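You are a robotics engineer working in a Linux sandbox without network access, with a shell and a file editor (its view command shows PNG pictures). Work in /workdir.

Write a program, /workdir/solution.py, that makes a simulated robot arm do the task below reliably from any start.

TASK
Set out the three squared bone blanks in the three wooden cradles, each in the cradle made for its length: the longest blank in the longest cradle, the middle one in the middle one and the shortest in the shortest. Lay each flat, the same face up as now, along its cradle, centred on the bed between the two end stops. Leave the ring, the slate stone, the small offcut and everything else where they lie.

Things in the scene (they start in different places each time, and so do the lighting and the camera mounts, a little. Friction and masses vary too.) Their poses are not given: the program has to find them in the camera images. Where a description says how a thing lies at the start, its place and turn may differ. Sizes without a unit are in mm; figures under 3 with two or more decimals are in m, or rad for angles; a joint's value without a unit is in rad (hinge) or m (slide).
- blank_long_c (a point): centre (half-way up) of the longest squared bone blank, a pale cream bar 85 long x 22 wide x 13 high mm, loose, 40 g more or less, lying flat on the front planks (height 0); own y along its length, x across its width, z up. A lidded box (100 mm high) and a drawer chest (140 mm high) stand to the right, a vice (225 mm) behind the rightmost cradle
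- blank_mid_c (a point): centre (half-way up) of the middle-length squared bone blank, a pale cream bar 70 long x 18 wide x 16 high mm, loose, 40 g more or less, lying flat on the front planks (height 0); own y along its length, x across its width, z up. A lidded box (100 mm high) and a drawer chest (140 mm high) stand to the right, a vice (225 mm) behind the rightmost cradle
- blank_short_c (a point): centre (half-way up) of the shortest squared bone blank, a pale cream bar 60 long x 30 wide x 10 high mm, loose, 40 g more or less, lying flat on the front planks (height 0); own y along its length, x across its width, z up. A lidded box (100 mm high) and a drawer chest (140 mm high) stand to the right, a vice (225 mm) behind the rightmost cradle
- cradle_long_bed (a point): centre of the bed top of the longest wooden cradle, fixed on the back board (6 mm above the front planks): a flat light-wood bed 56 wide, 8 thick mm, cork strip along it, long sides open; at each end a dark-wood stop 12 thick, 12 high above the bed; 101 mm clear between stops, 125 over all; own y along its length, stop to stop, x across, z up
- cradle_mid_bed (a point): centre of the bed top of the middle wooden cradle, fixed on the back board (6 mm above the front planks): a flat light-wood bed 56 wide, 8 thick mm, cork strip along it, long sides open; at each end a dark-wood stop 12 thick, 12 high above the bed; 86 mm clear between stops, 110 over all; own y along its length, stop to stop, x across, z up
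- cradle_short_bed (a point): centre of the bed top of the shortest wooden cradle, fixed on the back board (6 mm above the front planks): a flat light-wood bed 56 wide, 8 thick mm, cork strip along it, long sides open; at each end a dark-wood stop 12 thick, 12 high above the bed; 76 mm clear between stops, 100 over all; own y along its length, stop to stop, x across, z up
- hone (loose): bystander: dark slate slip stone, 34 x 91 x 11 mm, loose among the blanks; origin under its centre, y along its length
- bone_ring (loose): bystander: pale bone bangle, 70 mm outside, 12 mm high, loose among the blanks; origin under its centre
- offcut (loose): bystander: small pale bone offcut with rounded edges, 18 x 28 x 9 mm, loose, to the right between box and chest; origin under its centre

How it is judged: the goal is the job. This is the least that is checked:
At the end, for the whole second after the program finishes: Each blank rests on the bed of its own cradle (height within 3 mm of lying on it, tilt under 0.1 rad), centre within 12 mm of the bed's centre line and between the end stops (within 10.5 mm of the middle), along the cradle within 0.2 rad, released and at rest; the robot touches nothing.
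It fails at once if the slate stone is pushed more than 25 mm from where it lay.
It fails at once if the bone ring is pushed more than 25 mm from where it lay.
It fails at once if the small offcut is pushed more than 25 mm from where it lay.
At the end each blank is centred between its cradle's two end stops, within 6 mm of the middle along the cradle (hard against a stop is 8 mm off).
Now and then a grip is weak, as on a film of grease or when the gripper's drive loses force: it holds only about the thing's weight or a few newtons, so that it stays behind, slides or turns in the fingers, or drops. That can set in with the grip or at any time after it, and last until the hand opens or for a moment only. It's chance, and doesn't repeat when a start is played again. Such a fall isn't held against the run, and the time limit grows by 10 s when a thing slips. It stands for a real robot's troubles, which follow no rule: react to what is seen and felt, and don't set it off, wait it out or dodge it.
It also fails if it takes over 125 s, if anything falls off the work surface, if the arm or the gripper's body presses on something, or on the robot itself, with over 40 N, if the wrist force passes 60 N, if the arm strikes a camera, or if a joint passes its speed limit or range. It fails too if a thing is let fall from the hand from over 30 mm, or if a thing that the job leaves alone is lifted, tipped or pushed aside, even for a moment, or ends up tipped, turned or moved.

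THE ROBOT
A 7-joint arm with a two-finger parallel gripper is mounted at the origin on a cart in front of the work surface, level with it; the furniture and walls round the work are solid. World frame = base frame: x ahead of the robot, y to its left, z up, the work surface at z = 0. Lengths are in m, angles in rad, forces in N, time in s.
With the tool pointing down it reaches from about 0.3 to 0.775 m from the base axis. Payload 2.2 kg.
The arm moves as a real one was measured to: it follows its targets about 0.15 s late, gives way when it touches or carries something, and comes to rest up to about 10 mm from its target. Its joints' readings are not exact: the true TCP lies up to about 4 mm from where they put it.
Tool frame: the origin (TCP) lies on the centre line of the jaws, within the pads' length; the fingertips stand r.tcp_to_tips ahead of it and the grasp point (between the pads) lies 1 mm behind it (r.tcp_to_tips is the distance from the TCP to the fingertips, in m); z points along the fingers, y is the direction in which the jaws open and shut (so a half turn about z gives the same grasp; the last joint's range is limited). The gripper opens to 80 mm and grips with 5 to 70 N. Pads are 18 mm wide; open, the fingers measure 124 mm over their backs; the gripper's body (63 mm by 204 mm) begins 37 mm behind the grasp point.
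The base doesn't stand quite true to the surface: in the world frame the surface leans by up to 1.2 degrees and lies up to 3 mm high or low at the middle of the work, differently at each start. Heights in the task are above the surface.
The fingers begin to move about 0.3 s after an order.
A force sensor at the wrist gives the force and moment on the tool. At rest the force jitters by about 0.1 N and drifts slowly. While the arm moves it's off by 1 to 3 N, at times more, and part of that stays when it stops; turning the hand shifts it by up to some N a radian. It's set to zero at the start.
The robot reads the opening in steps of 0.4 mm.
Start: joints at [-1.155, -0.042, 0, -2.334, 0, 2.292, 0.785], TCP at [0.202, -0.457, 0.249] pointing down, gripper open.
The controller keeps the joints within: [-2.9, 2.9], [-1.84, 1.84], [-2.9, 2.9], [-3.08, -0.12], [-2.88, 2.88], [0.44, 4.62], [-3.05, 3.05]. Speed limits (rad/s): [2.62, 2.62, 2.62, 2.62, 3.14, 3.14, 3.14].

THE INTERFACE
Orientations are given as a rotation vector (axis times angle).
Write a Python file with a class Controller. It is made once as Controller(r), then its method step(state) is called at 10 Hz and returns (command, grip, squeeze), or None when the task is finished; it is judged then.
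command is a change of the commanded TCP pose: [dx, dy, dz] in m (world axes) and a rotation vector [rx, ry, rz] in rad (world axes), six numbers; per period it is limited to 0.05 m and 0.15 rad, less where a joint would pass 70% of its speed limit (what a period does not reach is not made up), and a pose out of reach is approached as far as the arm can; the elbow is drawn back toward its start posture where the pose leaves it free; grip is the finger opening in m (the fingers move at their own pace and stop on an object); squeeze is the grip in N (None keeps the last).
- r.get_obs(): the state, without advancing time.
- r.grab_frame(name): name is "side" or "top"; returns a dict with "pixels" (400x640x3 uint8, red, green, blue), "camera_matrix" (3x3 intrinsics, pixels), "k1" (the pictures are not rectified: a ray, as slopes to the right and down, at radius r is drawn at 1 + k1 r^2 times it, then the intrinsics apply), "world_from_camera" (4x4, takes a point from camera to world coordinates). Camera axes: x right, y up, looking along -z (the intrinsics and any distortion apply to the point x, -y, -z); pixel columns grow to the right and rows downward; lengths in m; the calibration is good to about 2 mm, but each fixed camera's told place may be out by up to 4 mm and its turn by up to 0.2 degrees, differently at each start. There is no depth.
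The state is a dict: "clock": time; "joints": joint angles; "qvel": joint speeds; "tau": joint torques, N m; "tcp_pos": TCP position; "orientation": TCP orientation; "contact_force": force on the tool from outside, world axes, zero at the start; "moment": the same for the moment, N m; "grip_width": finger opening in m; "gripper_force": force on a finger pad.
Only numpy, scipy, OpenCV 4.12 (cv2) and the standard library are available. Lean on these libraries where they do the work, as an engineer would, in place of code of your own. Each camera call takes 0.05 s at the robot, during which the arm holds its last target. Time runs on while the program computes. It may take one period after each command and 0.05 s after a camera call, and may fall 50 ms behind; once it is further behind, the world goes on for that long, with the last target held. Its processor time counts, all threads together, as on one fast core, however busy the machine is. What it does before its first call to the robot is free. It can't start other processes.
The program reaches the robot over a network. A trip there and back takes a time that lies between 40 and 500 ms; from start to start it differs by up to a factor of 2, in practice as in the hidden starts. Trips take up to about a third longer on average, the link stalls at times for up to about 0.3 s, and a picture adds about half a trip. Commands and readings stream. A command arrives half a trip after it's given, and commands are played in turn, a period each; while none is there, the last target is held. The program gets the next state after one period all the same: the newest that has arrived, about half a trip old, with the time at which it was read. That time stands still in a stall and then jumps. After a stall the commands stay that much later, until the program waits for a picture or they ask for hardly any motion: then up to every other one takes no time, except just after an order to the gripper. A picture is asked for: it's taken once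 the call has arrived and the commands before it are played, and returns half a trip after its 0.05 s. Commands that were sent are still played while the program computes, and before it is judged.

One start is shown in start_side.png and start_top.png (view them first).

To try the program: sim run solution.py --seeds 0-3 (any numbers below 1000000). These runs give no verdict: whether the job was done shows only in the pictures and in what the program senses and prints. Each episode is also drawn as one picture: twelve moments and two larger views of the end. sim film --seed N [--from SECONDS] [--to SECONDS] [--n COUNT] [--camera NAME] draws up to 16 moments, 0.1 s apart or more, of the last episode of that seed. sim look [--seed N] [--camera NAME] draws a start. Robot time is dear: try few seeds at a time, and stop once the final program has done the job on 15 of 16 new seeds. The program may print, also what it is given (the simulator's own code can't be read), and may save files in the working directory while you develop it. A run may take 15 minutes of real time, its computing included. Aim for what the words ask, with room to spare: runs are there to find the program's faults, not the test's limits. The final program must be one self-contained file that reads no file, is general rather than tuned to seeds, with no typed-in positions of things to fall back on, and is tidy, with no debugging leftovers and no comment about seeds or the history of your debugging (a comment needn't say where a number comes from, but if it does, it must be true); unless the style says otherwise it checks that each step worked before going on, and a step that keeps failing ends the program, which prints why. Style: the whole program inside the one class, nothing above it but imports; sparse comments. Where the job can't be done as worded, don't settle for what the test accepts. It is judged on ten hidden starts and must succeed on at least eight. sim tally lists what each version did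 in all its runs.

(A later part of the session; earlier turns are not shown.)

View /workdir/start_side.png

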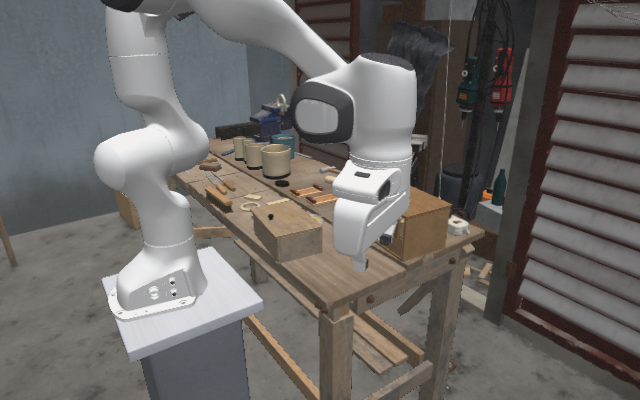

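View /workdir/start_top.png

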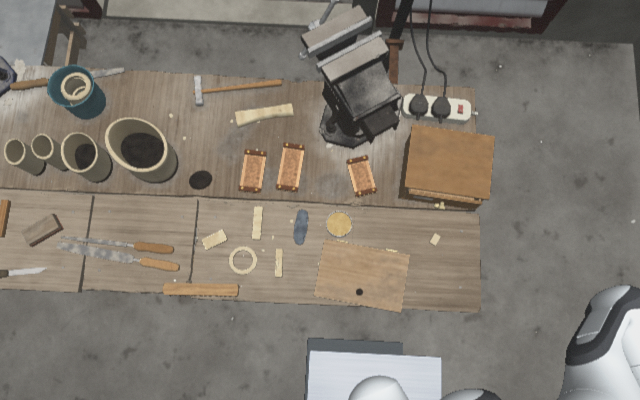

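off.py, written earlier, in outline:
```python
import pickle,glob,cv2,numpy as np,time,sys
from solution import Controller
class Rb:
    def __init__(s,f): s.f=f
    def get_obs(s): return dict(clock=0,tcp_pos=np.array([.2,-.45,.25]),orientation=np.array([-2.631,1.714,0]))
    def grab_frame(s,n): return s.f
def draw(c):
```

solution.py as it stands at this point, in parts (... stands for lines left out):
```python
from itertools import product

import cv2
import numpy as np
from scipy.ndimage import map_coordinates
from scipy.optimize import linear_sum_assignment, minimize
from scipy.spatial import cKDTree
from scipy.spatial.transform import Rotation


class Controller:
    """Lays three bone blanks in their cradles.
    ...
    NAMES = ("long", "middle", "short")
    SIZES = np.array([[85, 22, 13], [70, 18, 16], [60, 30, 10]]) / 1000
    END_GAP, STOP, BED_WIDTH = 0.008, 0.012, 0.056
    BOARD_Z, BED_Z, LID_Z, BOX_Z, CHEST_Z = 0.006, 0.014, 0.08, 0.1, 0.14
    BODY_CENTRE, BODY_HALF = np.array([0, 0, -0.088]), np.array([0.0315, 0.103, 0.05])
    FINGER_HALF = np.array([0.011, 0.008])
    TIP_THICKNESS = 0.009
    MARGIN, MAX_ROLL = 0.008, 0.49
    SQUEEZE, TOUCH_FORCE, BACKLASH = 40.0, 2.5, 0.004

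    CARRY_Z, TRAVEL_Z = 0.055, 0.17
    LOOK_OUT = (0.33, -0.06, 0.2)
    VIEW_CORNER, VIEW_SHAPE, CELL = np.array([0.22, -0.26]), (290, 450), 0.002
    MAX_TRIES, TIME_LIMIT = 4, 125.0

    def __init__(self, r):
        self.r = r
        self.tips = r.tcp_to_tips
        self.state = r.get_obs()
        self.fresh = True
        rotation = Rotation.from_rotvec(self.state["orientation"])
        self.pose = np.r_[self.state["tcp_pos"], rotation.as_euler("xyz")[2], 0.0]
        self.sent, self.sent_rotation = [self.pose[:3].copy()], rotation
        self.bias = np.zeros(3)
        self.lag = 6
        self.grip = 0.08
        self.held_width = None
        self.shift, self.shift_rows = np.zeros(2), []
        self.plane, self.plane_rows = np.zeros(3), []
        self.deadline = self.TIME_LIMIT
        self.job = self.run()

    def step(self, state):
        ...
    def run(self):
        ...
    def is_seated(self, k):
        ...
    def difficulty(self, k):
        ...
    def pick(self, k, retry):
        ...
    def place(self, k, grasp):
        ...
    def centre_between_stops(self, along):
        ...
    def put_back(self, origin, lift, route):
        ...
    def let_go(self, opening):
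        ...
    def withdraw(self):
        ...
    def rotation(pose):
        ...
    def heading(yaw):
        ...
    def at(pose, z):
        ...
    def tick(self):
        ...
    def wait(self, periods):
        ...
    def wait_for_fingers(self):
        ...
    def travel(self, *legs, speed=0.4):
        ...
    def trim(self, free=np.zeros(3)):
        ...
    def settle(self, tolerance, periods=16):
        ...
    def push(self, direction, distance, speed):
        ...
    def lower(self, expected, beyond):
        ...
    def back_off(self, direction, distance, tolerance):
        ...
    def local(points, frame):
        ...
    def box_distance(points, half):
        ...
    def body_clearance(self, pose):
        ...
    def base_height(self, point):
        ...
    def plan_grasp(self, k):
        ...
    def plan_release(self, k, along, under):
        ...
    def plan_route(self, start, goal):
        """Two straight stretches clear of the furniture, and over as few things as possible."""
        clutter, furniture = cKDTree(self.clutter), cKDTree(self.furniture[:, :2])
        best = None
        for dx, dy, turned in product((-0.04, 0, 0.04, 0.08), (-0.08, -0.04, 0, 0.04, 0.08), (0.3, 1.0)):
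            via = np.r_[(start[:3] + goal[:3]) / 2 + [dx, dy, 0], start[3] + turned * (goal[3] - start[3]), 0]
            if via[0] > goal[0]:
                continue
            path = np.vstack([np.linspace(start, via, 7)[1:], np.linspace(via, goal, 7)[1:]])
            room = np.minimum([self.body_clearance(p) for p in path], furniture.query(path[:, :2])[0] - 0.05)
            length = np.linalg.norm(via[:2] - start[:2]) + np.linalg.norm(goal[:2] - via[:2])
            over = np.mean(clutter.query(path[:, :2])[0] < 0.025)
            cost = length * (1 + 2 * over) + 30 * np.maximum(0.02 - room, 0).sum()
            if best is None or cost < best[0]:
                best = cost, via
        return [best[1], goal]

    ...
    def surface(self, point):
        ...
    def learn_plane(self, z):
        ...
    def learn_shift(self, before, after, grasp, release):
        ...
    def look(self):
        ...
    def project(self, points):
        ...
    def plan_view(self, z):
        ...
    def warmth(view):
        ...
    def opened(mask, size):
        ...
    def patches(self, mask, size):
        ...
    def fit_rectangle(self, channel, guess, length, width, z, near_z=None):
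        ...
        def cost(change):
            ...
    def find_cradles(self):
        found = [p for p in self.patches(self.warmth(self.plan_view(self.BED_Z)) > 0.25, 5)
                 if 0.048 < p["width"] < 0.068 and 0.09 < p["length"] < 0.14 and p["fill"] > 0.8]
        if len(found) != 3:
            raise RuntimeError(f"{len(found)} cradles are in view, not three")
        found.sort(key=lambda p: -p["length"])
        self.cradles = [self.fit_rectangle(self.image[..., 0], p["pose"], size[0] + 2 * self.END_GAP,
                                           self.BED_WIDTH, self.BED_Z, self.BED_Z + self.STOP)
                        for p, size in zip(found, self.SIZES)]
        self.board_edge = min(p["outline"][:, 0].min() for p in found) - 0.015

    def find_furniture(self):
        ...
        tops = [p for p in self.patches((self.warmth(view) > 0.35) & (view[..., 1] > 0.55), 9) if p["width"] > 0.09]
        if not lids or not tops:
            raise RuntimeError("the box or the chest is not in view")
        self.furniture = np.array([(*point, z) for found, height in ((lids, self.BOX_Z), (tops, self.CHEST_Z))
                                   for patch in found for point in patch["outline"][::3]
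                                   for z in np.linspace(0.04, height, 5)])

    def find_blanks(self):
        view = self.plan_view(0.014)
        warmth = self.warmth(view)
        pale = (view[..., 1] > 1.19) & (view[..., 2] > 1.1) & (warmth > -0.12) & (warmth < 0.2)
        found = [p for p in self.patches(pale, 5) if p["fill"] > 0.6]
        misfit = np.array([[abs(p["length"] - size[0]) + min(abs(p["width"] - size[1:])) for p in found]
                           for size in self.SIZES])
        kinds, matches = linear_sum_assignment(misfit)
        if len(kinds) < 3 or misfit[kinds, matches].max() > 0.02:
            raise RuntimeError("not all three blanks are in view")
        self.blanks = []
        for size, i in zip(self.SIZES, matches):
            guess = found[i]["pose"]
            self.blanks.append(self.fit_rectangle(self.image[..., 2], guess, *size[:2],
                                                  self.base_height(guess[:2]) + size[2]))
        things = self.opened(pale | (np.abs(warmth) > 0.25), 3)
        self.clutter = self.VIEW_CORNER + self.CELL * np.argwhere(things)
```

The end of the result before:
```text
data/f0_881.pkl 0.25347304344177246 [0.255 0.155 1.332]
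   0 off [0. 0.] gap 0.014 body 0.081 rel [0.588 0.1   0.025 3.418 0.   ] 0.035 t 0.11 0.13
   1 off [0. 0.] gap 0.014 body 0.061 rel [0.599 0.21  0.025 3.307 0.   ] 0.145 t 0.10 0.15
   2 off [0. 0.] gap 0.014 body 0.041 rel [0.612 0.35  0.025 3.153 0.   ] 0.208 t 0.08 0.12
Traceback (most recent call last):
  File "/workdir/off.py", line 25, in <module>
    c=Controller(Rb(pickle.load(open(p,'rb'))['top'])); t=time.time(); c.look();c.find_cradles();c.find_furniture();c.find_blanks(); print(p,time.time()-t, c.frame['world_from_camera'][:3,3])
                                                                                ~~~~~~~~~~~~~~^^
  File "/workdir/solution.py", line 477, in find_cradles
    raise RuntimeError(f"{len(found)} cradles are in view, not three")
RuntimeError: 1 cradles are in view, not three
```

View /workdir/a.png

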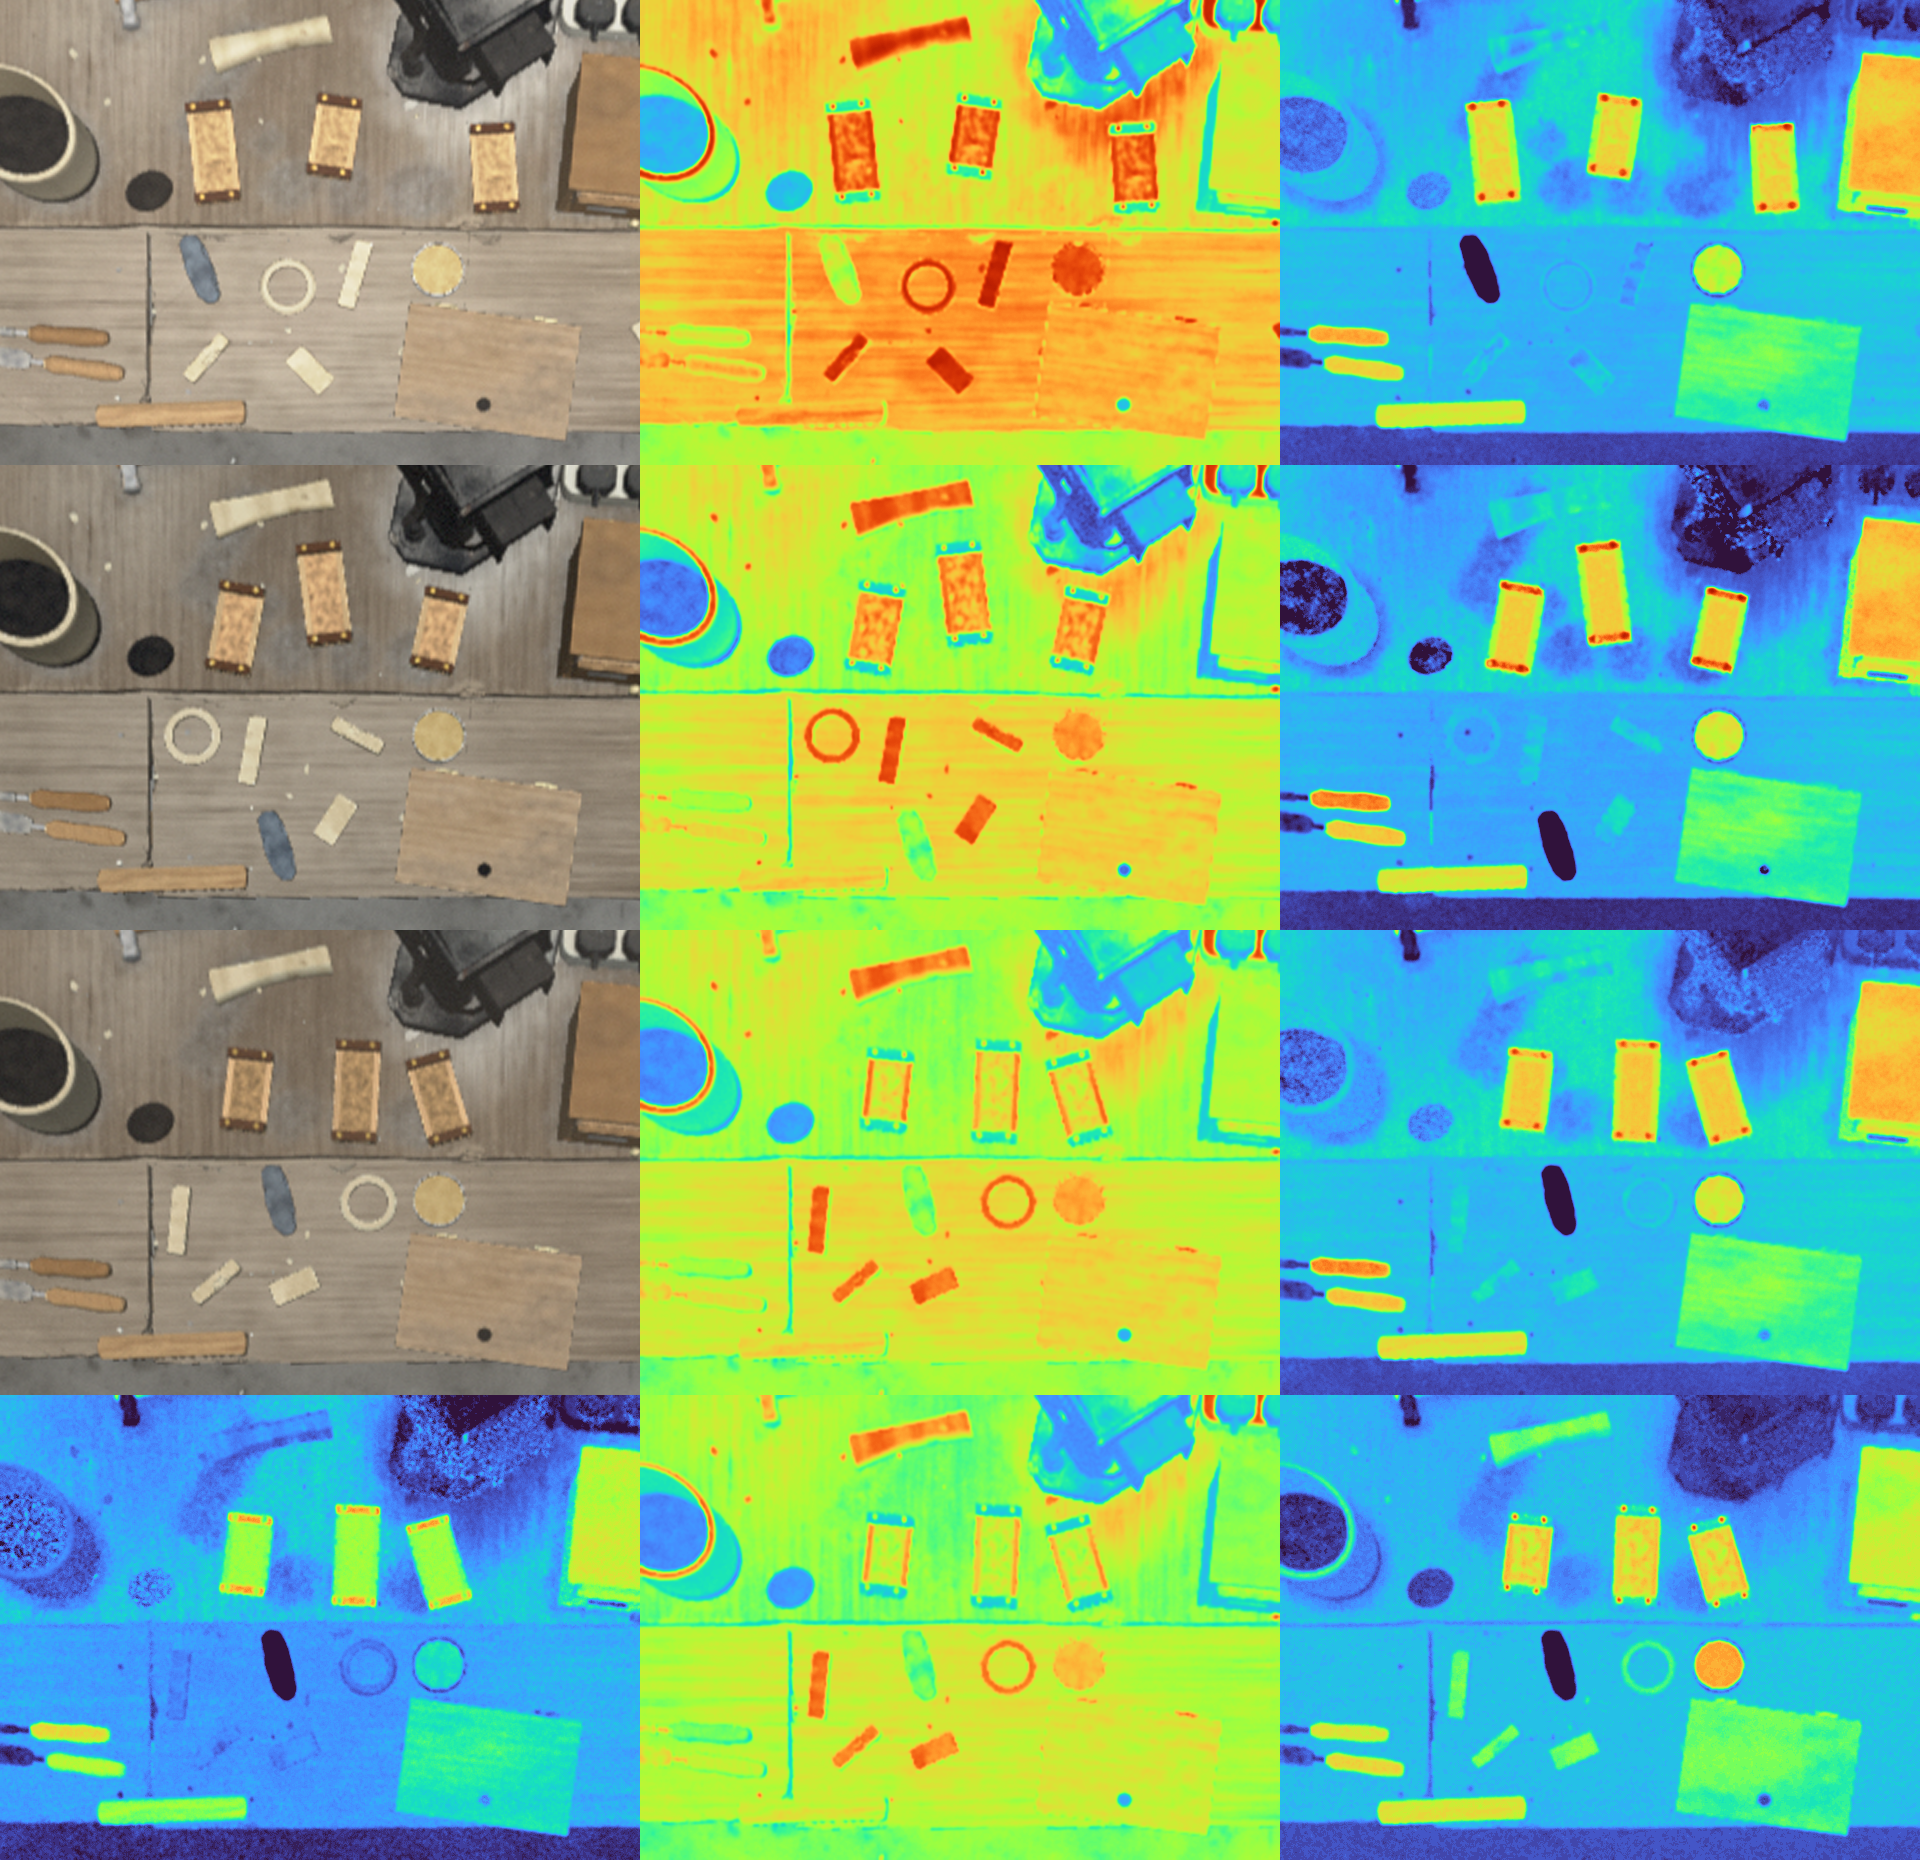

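```bash
cd /workdir; cat > d.py <<'E'
from off import *
for p in sorted(glob.glob('data/f*.pkl'))[:4]:
    c=Controller(Rb(pickle.load(open(p,'rb'))['top']));c.look()
    print(p,[(round(q['length'],3),round(q['width'],3),round(q['fill'],2)) for q in c.patches(c.warmth(c.plan_view(.014))>.25,5) if q['width']>.03])
    print(c.warmth(c.plan_view(.014))[195,230:340].round(2)) if 'f10' in p else 0
E
python3 d.py
```

```text
data/f0_881.pkl [(0.101, 0.055, 0.9), (0.112, 0.053, 0.89), (0.125, 0.056, 0.85), (0.21, 0.198, 0.9), (0.055, 0.053, 0.77)]
data/f10_987.pkl [(0.101, 0.054, 0.79), (0.125, 0.053, 0.79), (0.11, 0.053, 0.8), (0.205, 0.198, 0.9)]
[ 0.05  0.05  0.09  0.17  0.24  0.25  0.24  0.26  0.29  0.31  0.32  0.32  0.32  0.32  0.32  0.32  0.32  0.33  0.33  0.33  0.33  0.32  0.32  0.31  0.31  0.3   0.3   0.29  0.26  0.23  0.21  0.2   0.15
  0.08  0.05  0.04  0.04  0.05  0.05  0.06  0.06  0.06  0.06  0.05  0.05  0.04  0.03  0.03  0.03  0.03  0.02  0.01 -0.   -0.01 -0.01 -0.02 -0.03 -0.02 -0.02 -0.01 -0.02 -0.02 -0.01 -0.01 -0.01 -0.
  0.    0.01  0.02  0.03  0.04  0.05  0.06  0.06  0.06  0.06  0.08  0.15  0.2   0.22  0.22  0.23  0.28  0.31  0.32  0.32  0.32  0.32  0.32  0.32  0.32  0.31  0.31  0.3   0.29  0.29  0.29  0.29  0.3
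  0.32  0.32  0.31  0.26  0.23  0.22  0.2   0.14  0.08  0.05  0.05]
data/f11_1000.pkl [(0.101, 0.055, 0.84), (0.203, 0.175, 0.93), (0.127, 0.056, 0.89), (0.11, 0.056, 0.88), (0.055, 0.053, 0.77)]
data/f1_880.pkl [(0.128, 0.052, 0.83), (0.111, 0.054, 0.81), (0.103, 0.055, 0.79), (0.203, 0.2, 0.87), (0.056, 0.039, 0.52)]
```

```bash
cd /workdir; python3 - <<'E'
s=open('solution.py').read()
old=s[s.index("        found = [p for p in self.patches(self.warmth(self.plan_view(self.BED_Z))"):s.index("        found.sort(")]
s=s.replace(old,'''        warmth = self.warmth(self.plan_view(self.BED_Z))
        for level in (0.19, 0.15, 0.23, 0.12, 0.28):
            found = [p for p in self.patches(warmth > level, 5)
                     if 0.048 < p["width"] < 0.068 and 0.09 < p["length"] < 0.14 and p["fill"] > 0.75]
            if len(found) == 3:
                break
        else:
            raise RuntimeError("the three cradles are not in view")
''')
open('solution.py','w').write(s)
E
python3 off.py
```

View /workdir/a.png

```text
data/f0_881.pkl 0.16439294815063477 [0.255 0.155 1.332]
   0 off [0. 0.] gap 0.014 body 0.081 rel [0.588 0.1   0.025 3.418 0.   ] 0.035 t 0.05 0.06
   1 off [0. 0.] gap 0.014 body 0.061 rel [0.599 0.21  0.025 3.309 0.   ] 0.145 t 0.04 0.08
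   2 off [0. 0.] gap 0.014 body 0.041 rel [0.612 0.351 0.025 3.156 0.   ] 0.208 t 0.05 0.08
data/f10_987.pkl 0.15971636772155762 [0.24  0.139 1.363]
   0 off [0.021 0.004] gap 0.018 body 0.013 rel [0.609 0.383 0.025 3.242 0.   ] 0.232 t 0.03 0.05
   1 off [0. 0.] gap 0.014 body 0.144 rel [0.589 0.04  0.029 3.199 0.42 ] 0.009 t 0.05 0.07
   2 off [0. 0.] gap 0.014 body 0.028 rel [0.628 0.232 0.025 2.985 0.   ] 0.171 t 0.02 0.06
data/f11_1000.pkl 0.16266846656799316 [0.2  0.16 1.32]
   0 off [0. 0.] gap 0.014 body 0.131 rel [0.591 0.342 0.025 2.926 0.   ] 0.184 t 0.05 0.06
   1 off [0. 0.] gap 0.014 body 0.183 rel [0.58  0.04  0.029 3.376 0.42 ] 0.008 t 0.07 0.08
   2 off [ 0.015 -0.   ] gap 0.014 body 0.012 rel [0.624 0.235 0.025 2.962 0.   ] 0.175 t 0.03 0.06
data/f1_880.pkl 0.18501734733581543 [0.231 0.15  1.334]
   0 off [0. 0.] gap 0.014 body 0.039 rel [0.638 0.23  0.025 3.233 0.   ] 0.177 t 0.05 0.07
   1 off [-0.017  0.016] gap 0.030 body 0.012 rel [0.6   0.125 0.025 3.264 0.   ] 0.069 t 0.04 0.07
   2 off [0. 0.] gap 0.014 body 0.117 rel [0.589 0.326 0.025 3.369 0.   ] 0.194 t 0.07 0.07
Traceback (most recent call last):
  File "/workdir/off.py", line 25, in <module>
    c=Controller(Rb(pickle.load(open(p,'rb'))['top'])); t=time.time(); c.look();c.find_cradles();c.find_furniture();c.find_blanks(); print(p,time.time()-t, c.frame['world_from_camera'][:3,3])
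                                                                                                                    ~~~~~~~~~~~~~^^
  File "/workdir/solution.py", line 508, in find_blanks
    raise RuntimeError("not all three blanks are in view")
RuntimeError: not all three blanks are in view
```

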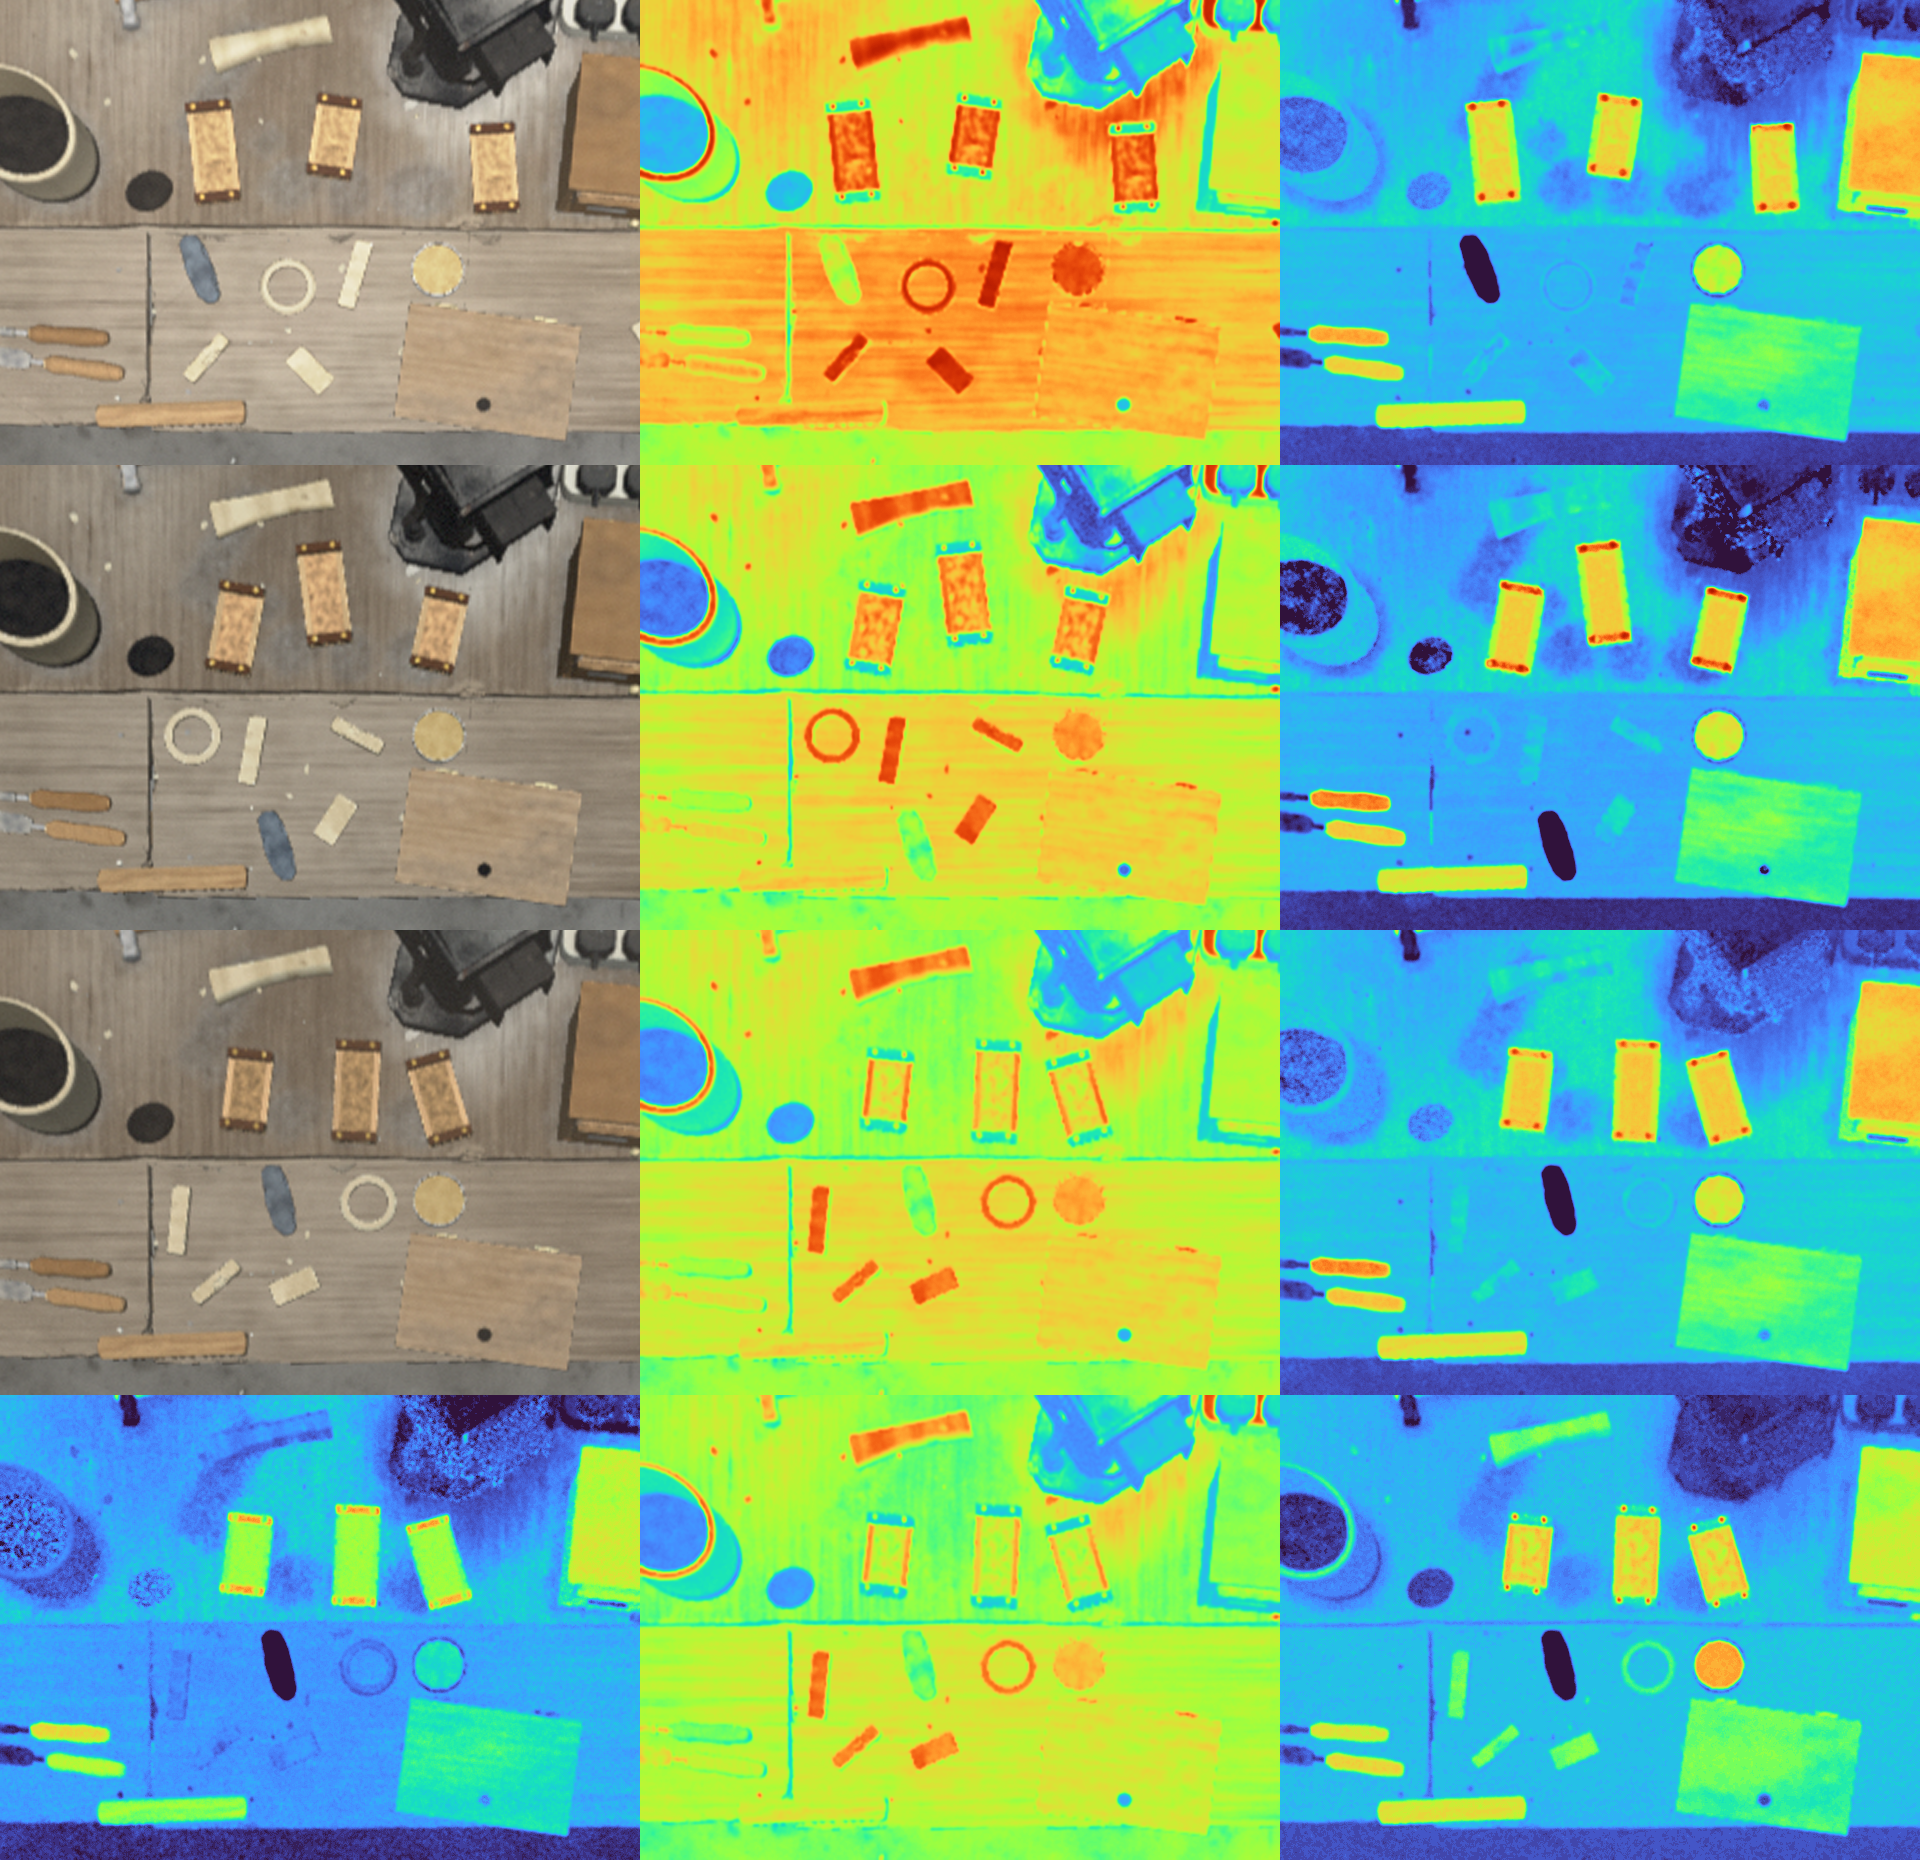

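```bash
cd /workdir; python3 - <<'E'
s=open('solution.py').read()
s=s[:s.index("    def find_blanks(self):")]+'''    def match_bar(self, paleness, length, width):
        """Scores a pale bar on a darker ground at every cell; returns the best scores and angles."""
        cells = self.CELL * (np.moveaxis(np.indices((53, 53)), 0, -1) - 26)
        angles = np.linspace(0, np.pi, 24, endpoint=False)
        scores = []
        for angle in angles:
            distance = self.box_distance(self.local(cells, np.array([0, 0, angle])), [length / 2, width / 2])
            inside, rim = distance < -0.001, (distance > 0.001) & (distance < 0.006)
            scores.append(cv2.filter2D(paleness, -1, np.float32(inside / inside.sum() - rim / rim.sum())))
        scores = np.array(scores)
        return scores.max(axis=0), scores, angles

    def find_blanks(self):
        view = self.plan_view(0.014)
        paleness = np.clip((view[..., 1:].min(axis=-1) - 1.03) / 0.18, 0, 1)
        cells = self.VIEW_CORNER + self.CELL * np.moveaxis(np.indices(self.VIEW_SHAPE), 0, -1)
        matches = {k: self.match_bar(paleness, *self.SIZES[k, :2]) for k in range(3)}
        self.blanks, self.scores = [None] * 3, [0] * 3
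        while matches:
            k = max(matches, key=lambda i: matches[i][0].max())
            best, scores, angles = matches.pop(k)
            cell = np.unravel_index(best.argmax(), best.shape)
            self.scores[k] = best[cell]
            if best[cell] < 0.4:
                raise RuntimeError(f"the {self.NAMES[k]} blank is not in view")
            length, width, height = self.SIZES[k]
            guess = np.r_[cells[cell], angles[scores[:, cell[0], cell[1]].argmax()]]
            self.blanks[k] = self.fit_rectangle(self.image[..., 2], guess, length, width,
                                                self.base_height(guess[:2]) + height)
            taken = self.box_distance(self.local(cells, guess), [length / 2, width / 2]) < 0.003
            for other, _, _ in matches.values():
                other[taken] = 0
        self.clutter = cells[self.opened((view[..., 1] > 1.2) | (np.abs(self.warmth(view)) > 0.22), 3) > 0]
'''
s=s.replace("linear_sum_assignment, ","")
open('solution.py','w').write(s)
E
sed -i 's/time.time()-t, c.frame/time.time()-t, np.array(c.scores), c.frame/' off.py; rm a.png; python3 off.py
```

View /workdir/a.png

```text
data/f0_881.pkl 3.359337091445923 [0.908 0.854 0.804] [0.255 0.155 1.332]
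   0 off [0. 0.] gap 0.014 body 0.081 rel [0.588 0.1   0.025 3.418 0.   ] 0.035 t 0.05 0.06
   1 off [0. 0.] gap 0.014 body 0.061 rel [0.599 0.21  0.025 3.309 0.   ] 0.145 t 0.04 0.07
   2 off [0. 0.] gap 0.014 body 0.041 rel [0.612 0.351 0.025 3.156 0.   ] 0.208 t 0.04 0.07
data/f10_987.pkl 3.0936830043792725 [0.855 0.786 0.866] [0.24  0.139 1.363]
   0 off [0.021 0.004] gap 0.018 body 0.013 rel [0.609 0.383 0.025 3.242 0.   ] 0.232 t 0.04 0.05
   1 off [0. 0.] gap 0.014 body 0.144 rel [0.589 0.04  0.029 3.199 0.42 ] 0.009 t 0.06 0.08
   2 off [0. 0.] gap 0.014 body 0.028 rel [0.628 0.232 0.025 2.985 0.   ] 0.171 t 0.02 0.07
data/f11_1000.pkl 3.000976085662842 [0.936 0.846 0.872] [0.2  0.16 1.32]
   0 off [0. 0.] gap 0.014 body 0.131 rel [0.591 0.342 0.025 2.926 0.   ] 0.184 t 0.05 0.06
Traceback (most recent call last):
  File "/workdir/off.py", line 26, in <module>
    ims.append(draw(c))
               ~~~~^^^
  File "/workdir/off.py", line 17, in draw
    t=time.time();g,o=c.plan_grasp(k); t1=time.time(); r=c.plan_release(k,0,.0105); rt=c.plan_route(c.at(g,.055),c.at(r,.06))
                                                                                       ~~~~~~~~~~~~^^^^^^^^^^^^^^^^^^^^^^^^^^
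  File "/workdir/solution.py", line 387, in plan_route
    return [best[1], goal]
            ~~~~^^^
TypeError: 'NoneType' object is not subscriptable
```

```text
The path /workdir/a.png does not exist. Please provide a valid path.
```

```bash
cd /workdir; python3 - <<'E'
s=open('solution.py').read()
a=s.index("    def match_bar"); b=s.index("        self.blanks, self.scores")
s=s[:a]+'''    def bar_filters(self, length, width):
        """The spectra, angle by angle, of a filter for a pale bar on a darker ground."""
        cells = self.cells - self.cells[self.VIEW_SHAPE[0] // 2, self.VIEW_SHAPE[1] // 2]
        kernels = []
        for angle in self.ANGLES:
            distance = self.box_distance(self.local(cells, np.array([0, 0, angle])), [length / 2, width / 2])
            inside, rim = distance < -0.001, (distance > 0.001) & (distance < 0.006)
            kernels.append(fft.ifftshift(inside / inside.sum() - rim / rim.sum()))
        return fft.rfft2(np.float32(kernels))

    def find_blanks(self):
        view = self.plan_view(0.014)
        paleness = np.clip((view[..., 1:].min(axis=-1) - 1.03) / 0.18, 0, 1)
        spectrum, cells = fft.rfft2(np.float32(paleness)), self.cells
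        matches = {k: fft.irfft2(spectrum * self.filters[k]) for k in range(3)}
'''+s[b:]
a=s.index("            k = max(matches"); b=s.index("            self.blanks[k] = self.fit")
s=s[:a]+'''            k = max(matches, key=lambda i: matches[i].max())
            scores = matches.pop(k)
            turn, row, column = np.unravel_index(scores.argmax(), scores.shape)
            self.scores[k] = scores.max()
            if scores.max() < 0.4:
                raise RuntimeError(f"the {self.NAMES[k]} blank is not in view")
            length, width, height = self.SIZES[k]
            guess = np.r_[cells[row, column], self.ANGLES[turn]]
'''+s[b:]
s=s.replace('''            for other, _, _ in matches.values():
                other[taken] = 0''','''            for other in matches.values():
                other[:, taken] = 0''')
s=s.replace("import numpy as np\n","import numpy as np\nfrom scipy import fft\n")
s=s.replace("(290, 450), 0.002\n","(288, 450), 0.002\n    ANGLES = np.linspace(0, np.pi, 24, endpoint=False)\n")
s=s.replace("        self.r = r\n","""        self.cells = self.VIEW_CORNER + self.CELL * np.moveaxis(np.indices(self.VIEW_SHAPE), 0, -1)
        self.filters = [self.bar_filters(*size[:2]) for size in self.SIZES]
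        self.r = r
""")
s=s.replace('''        cells = self.VIEW_CORNER + self.CELL * np.moveaxis(np.indices(self.VIEW_SHAPE), 0, -1)
        pixels = self.project(np.dstack([cells,''','''        pixels = self.project(np.dstack([self.cells,''')
s=s.replace('''            if via[0] > goal[0]:
                continue
''','''            via[0] = min(via[0], goal[0])
''')
open('solution.py','w').write(s)
E
python3 off.py
```

View /workdir/a.png

```text
data/f0_881.pkl 0.4615154266357422 [0.908 0.854 0.804] [0.255 0.155 1.332]
   0 off [0. 0.] gap 0.014 body 0.081 rel [0.588 0.1   0.025 3.418 0.   ] 0.035 t 0.05 0.07
   1 off [0. 0.] gap 0.014 body 0.061 rel [0.599 0.21  0.025 3.309 0.   ] 0.145 t 0.04 0.07
   2 off [0. 0.] gap 0.014 body 0.041 rel [0.612 0.351 0.025 3.156 0.   ] 0.208 t 0.04 0.07
data/f10_987.pkl 0.5292489528656006 [0.855 0.786 0.866] [0.24  0.139 1.363]
   0 off [0.021 0.004] gap 0.018 body 0.013 rel [0.609 0.383 0.025 3.242 0.   ] 0.232 t 0.04 0.08
   1 off [0. 0.] gap 0.014 body 0.144 rel [0.589 0.04  0.029 3.199 0.42 ] 0.009 t 0.07 0.07
   2 off [0. 0.] gap 0.014 body 0.028 rel [0.628 0.232 0.025 2.985 0.   ] 0.171 t 0.03 0.07
data/f11_1000.pkl 0.3529651165008545 [0.936 0.816 0.872] [0.2  0.16 1.32]
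   0 off [0. 0.] gap 0.014 body 0.131 rel [0.591 0.342 0.025 2.926 0.   ] 0.184 t 0.06 0.08
   1 off [0. 0.] gap 0.014 body 0.183 rel [0.58  0.04  0.029 3.376 0.42 ] 0.008 t 0.06 0.07
   2 off [ 0.015 -0.   ] gap 0.014 body 0.012 rel [0.624 0.235 0.025 2.962 0.   ] 0.175 t 0.03 0.06
data/f1_880.pkl 0.3559868335723877 [0.849 0.779 0.864] [0.231 0.15  1.334]
   0 off [0. 0.] gap 0.014 body 0.039 rel [0.638 0.23  0.025 3.233 0.   ] 0.177 t 0.04 0.06
   1 off [-0.018  0.016] gap 0.030 body 0.012 rel [0.6   0.125 0.025 3.264 0.   ] 0.069 t 0.04 0.06
   2 off [0. 0.] gap 0.014 body 0.117 rel [0.589 0.326 0.025 3.369 0.   ] 0.194 t 0.05 0.06
data/f2_932.pkl 0.4772989749908447 [0.903 0.732 0.892] [0.213 0.128 1.353]
   0 off [0. 0.] gap 0.014 body 0.211 rel [0.593 0.105 0.025 2.903 0.   ] 0.112 t 0.03 0.06
   1 off [0. 0.] gap 0.014 body 0.281 rel [0.647 0.251 0.025 3.35  0.   ] 0.228 t 0.04 0.06
   2 off [0. 0.] gap 0.011 body 0.155 rel [0.597 0.343 0.025 3.195 0.   ] 0.198 t 0.04 0.06
data/f3_934.pkl 0.39577817916870117 [0.928 0.866 0.889] [0.208 0.129 1.355]
   0 off [0. 0.] gap 0.008 body 0.100 rel [0.638 0.245 0.025 3.259 0.   ] 0.191 t 0.03 0.07
   1 off [0. 0.] gap 0.014 body 0.059 rel [0.595 0.356 0.025 2.954 0.   ] 0.190 t 0.04 0.08
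Traceback (most recent call last):
  File "/workdir/off.py", line 26, in <module>
    ims.append(draw(c))
               ~~~~^^^
  File "/workdir/off.py", line 17, in draw
    t=time.time();g,o=c.plan_grasp(k); t1=time.time(); r=c.plan_release(k,0,.0105); rt=c.plan_route(c.at(g,.055),c.at(r,.06))
                      ~~~~~~~~~~~~^^^
  File "/workdir/solution.py", line 355, in plan_grasp
    raise RuntimeError(f"there is no room for the hand at the {self.NAMES[k]} blank")
RuntimeError: there is no room for the hand at the short blank
```

```text
The path /workdir/a.png does not exist. Please provide a valid path.
```

```bash
cd /workdir; python3 - <<'E'
s=open('off.py').read()
s=s.replace("        t=time.time();g,o=c.plan_grasp(k); t1","        t=time.time()\n        try: g,o=c.plan_grasp(k)\n        except RuntimeError as e: print(e); continue\n        t1")
open('off.py','w').write(s)
E
python3 off.py | tail -28
```

View /workdir/a.png

```text
data/f3_934.pkl 0.2921912670135498 [0.928 0.866 0.889] [0.208 0.129 1.355]
   0 off [0. 0.] gap 0.008 body 0.100 rel [0.638 0.245 0.025 3.259 0.   ] 0.191 t 0.03 0.07
   1 off [0. 0.] gap 0.014 body 0.059 rel [0.595 0.356 0.025 2.954 0.   ] 0.190 t 0.04 0.07
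there is no room for the hand at the short blank
data/f4_936.pkl 0.36917781829833984 [0.913 0.758 0.841] [0.206 0.138 1.342]
   0 off [0. 0.] gap 0.014 body 0.252 rel [0.637 0.246 0.025 2.9   0.   ] 0.179 t 0.03 0.06
   1 off [0. 0.] gap 0.014 body 0.158 rel [0.593 0.352 0.025 3.23  0.   ] 0.206 t 0.05 0.06
   2 off [0. 0.] gap 0.014 body 0.022 rel [0.583 0.067 0.025 2.977 0.   ] 0.014 t 0.03 0.06
data/f5_933.pkl 0.3884854316711426 [0.861 0.9   0.906] [0.25  0.157 1.331]
   0 off [0. 0.] gap 0.014 body 0.268 rel [0.607 0.226 0.025 2.975 0.   ] 0.153 t 0.03 0.07
   1 off [0. 0.] gap 0.014 body 0.043 rel [0.581 0.108 0.025 3.19  0.   ] 0.044 t 0.04 0.08
   2 off [0. 0.] gap 0.008 body 0.173 rel [0.627 0.325 0.025 3.247 0.   ] 0.220 t 0.03 0.08
data/f6_965.pkl 0.39836812019348145 [0.925 0.841 0.836] [0.235 0.13  1.358]
   0 off [0. 0.] gap 0.014 body 0.188 rel [0.597 0.205 0.025 3.09  0.   ] 0.151 t 0.03 0.07
   1 off [0. 0.] gap 0.014 body 0.141 rel [0.589 0.102 0.025 3.428 0.   ] 0.047 t 0.05 0.07
   2 off [-0.015  0.   ] gap 0.014 body 0.081 rel [0.599 0.341 0.025 3.031 0.   ] 0.186 t 0.04 0.08
data/f7_971.pkl 0.2662172317504883 [0.949 0.816 0.887] [0.217 0.163 1.347]
   0 off [0. 0.] gap 0.014 body 0.255 rel [0.59  0.215 0.025 3.209 0.   ] 0.154 t 0.04 0.08
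   1 off [0. 0.] gap 0.014 body 0.204 rel [0.588 0.343 0.025 2.903 0.   ] 0.173 t 0.04 0.06
   2 off [0. 0.] gap 0.014 body 0.085 rel [0.587 0.083 0.025 3.368 0.   ] 0.024 t 0.03 0.06
data/f8_968.pkl 0.3823997974395752 [0.946 0.89  0.854] [0.222 0.143 1.322]
   0 off [0. 0.] gap 0.014 body 0.220 rel [0.589 0.108 0.025 3.145 0.   ] 0.052 t 0.05 0.07
   1 off [0. 0.] gap 0.014 body 0.215 rel [0.599 0.324 0.025 2.952 0.   ] 0.176 t 0.07 0.09
   2 off [0. 0.] gap 0.014 body 0.216 rel [0.613 0.206 0.025 2.841 0.   ] 0.146 t 0.03 0.07
data/f9_974.pkl 0.3302130699157715 [0.894 0.823 0.901] [0.221 0.156 1.356]
   0 off [0.014 0.012] gap 0.023 body 0.013 rel [0.612 0.156 0.025 2.887 0.   ] 0.099 t 0.04 0.07
   1 off [0. 0.] gap 0.014 body 0.087 rel [0.594 0.268 0.025 3.313 0.   ] 0.171 t 0.05 0.07
   2 off [-0.015  0.   ] gap 0.011 body 0.094 rel [0.608 0.364 0.025 3.422 0.   ] 0.232 t 0.04 0.06
```

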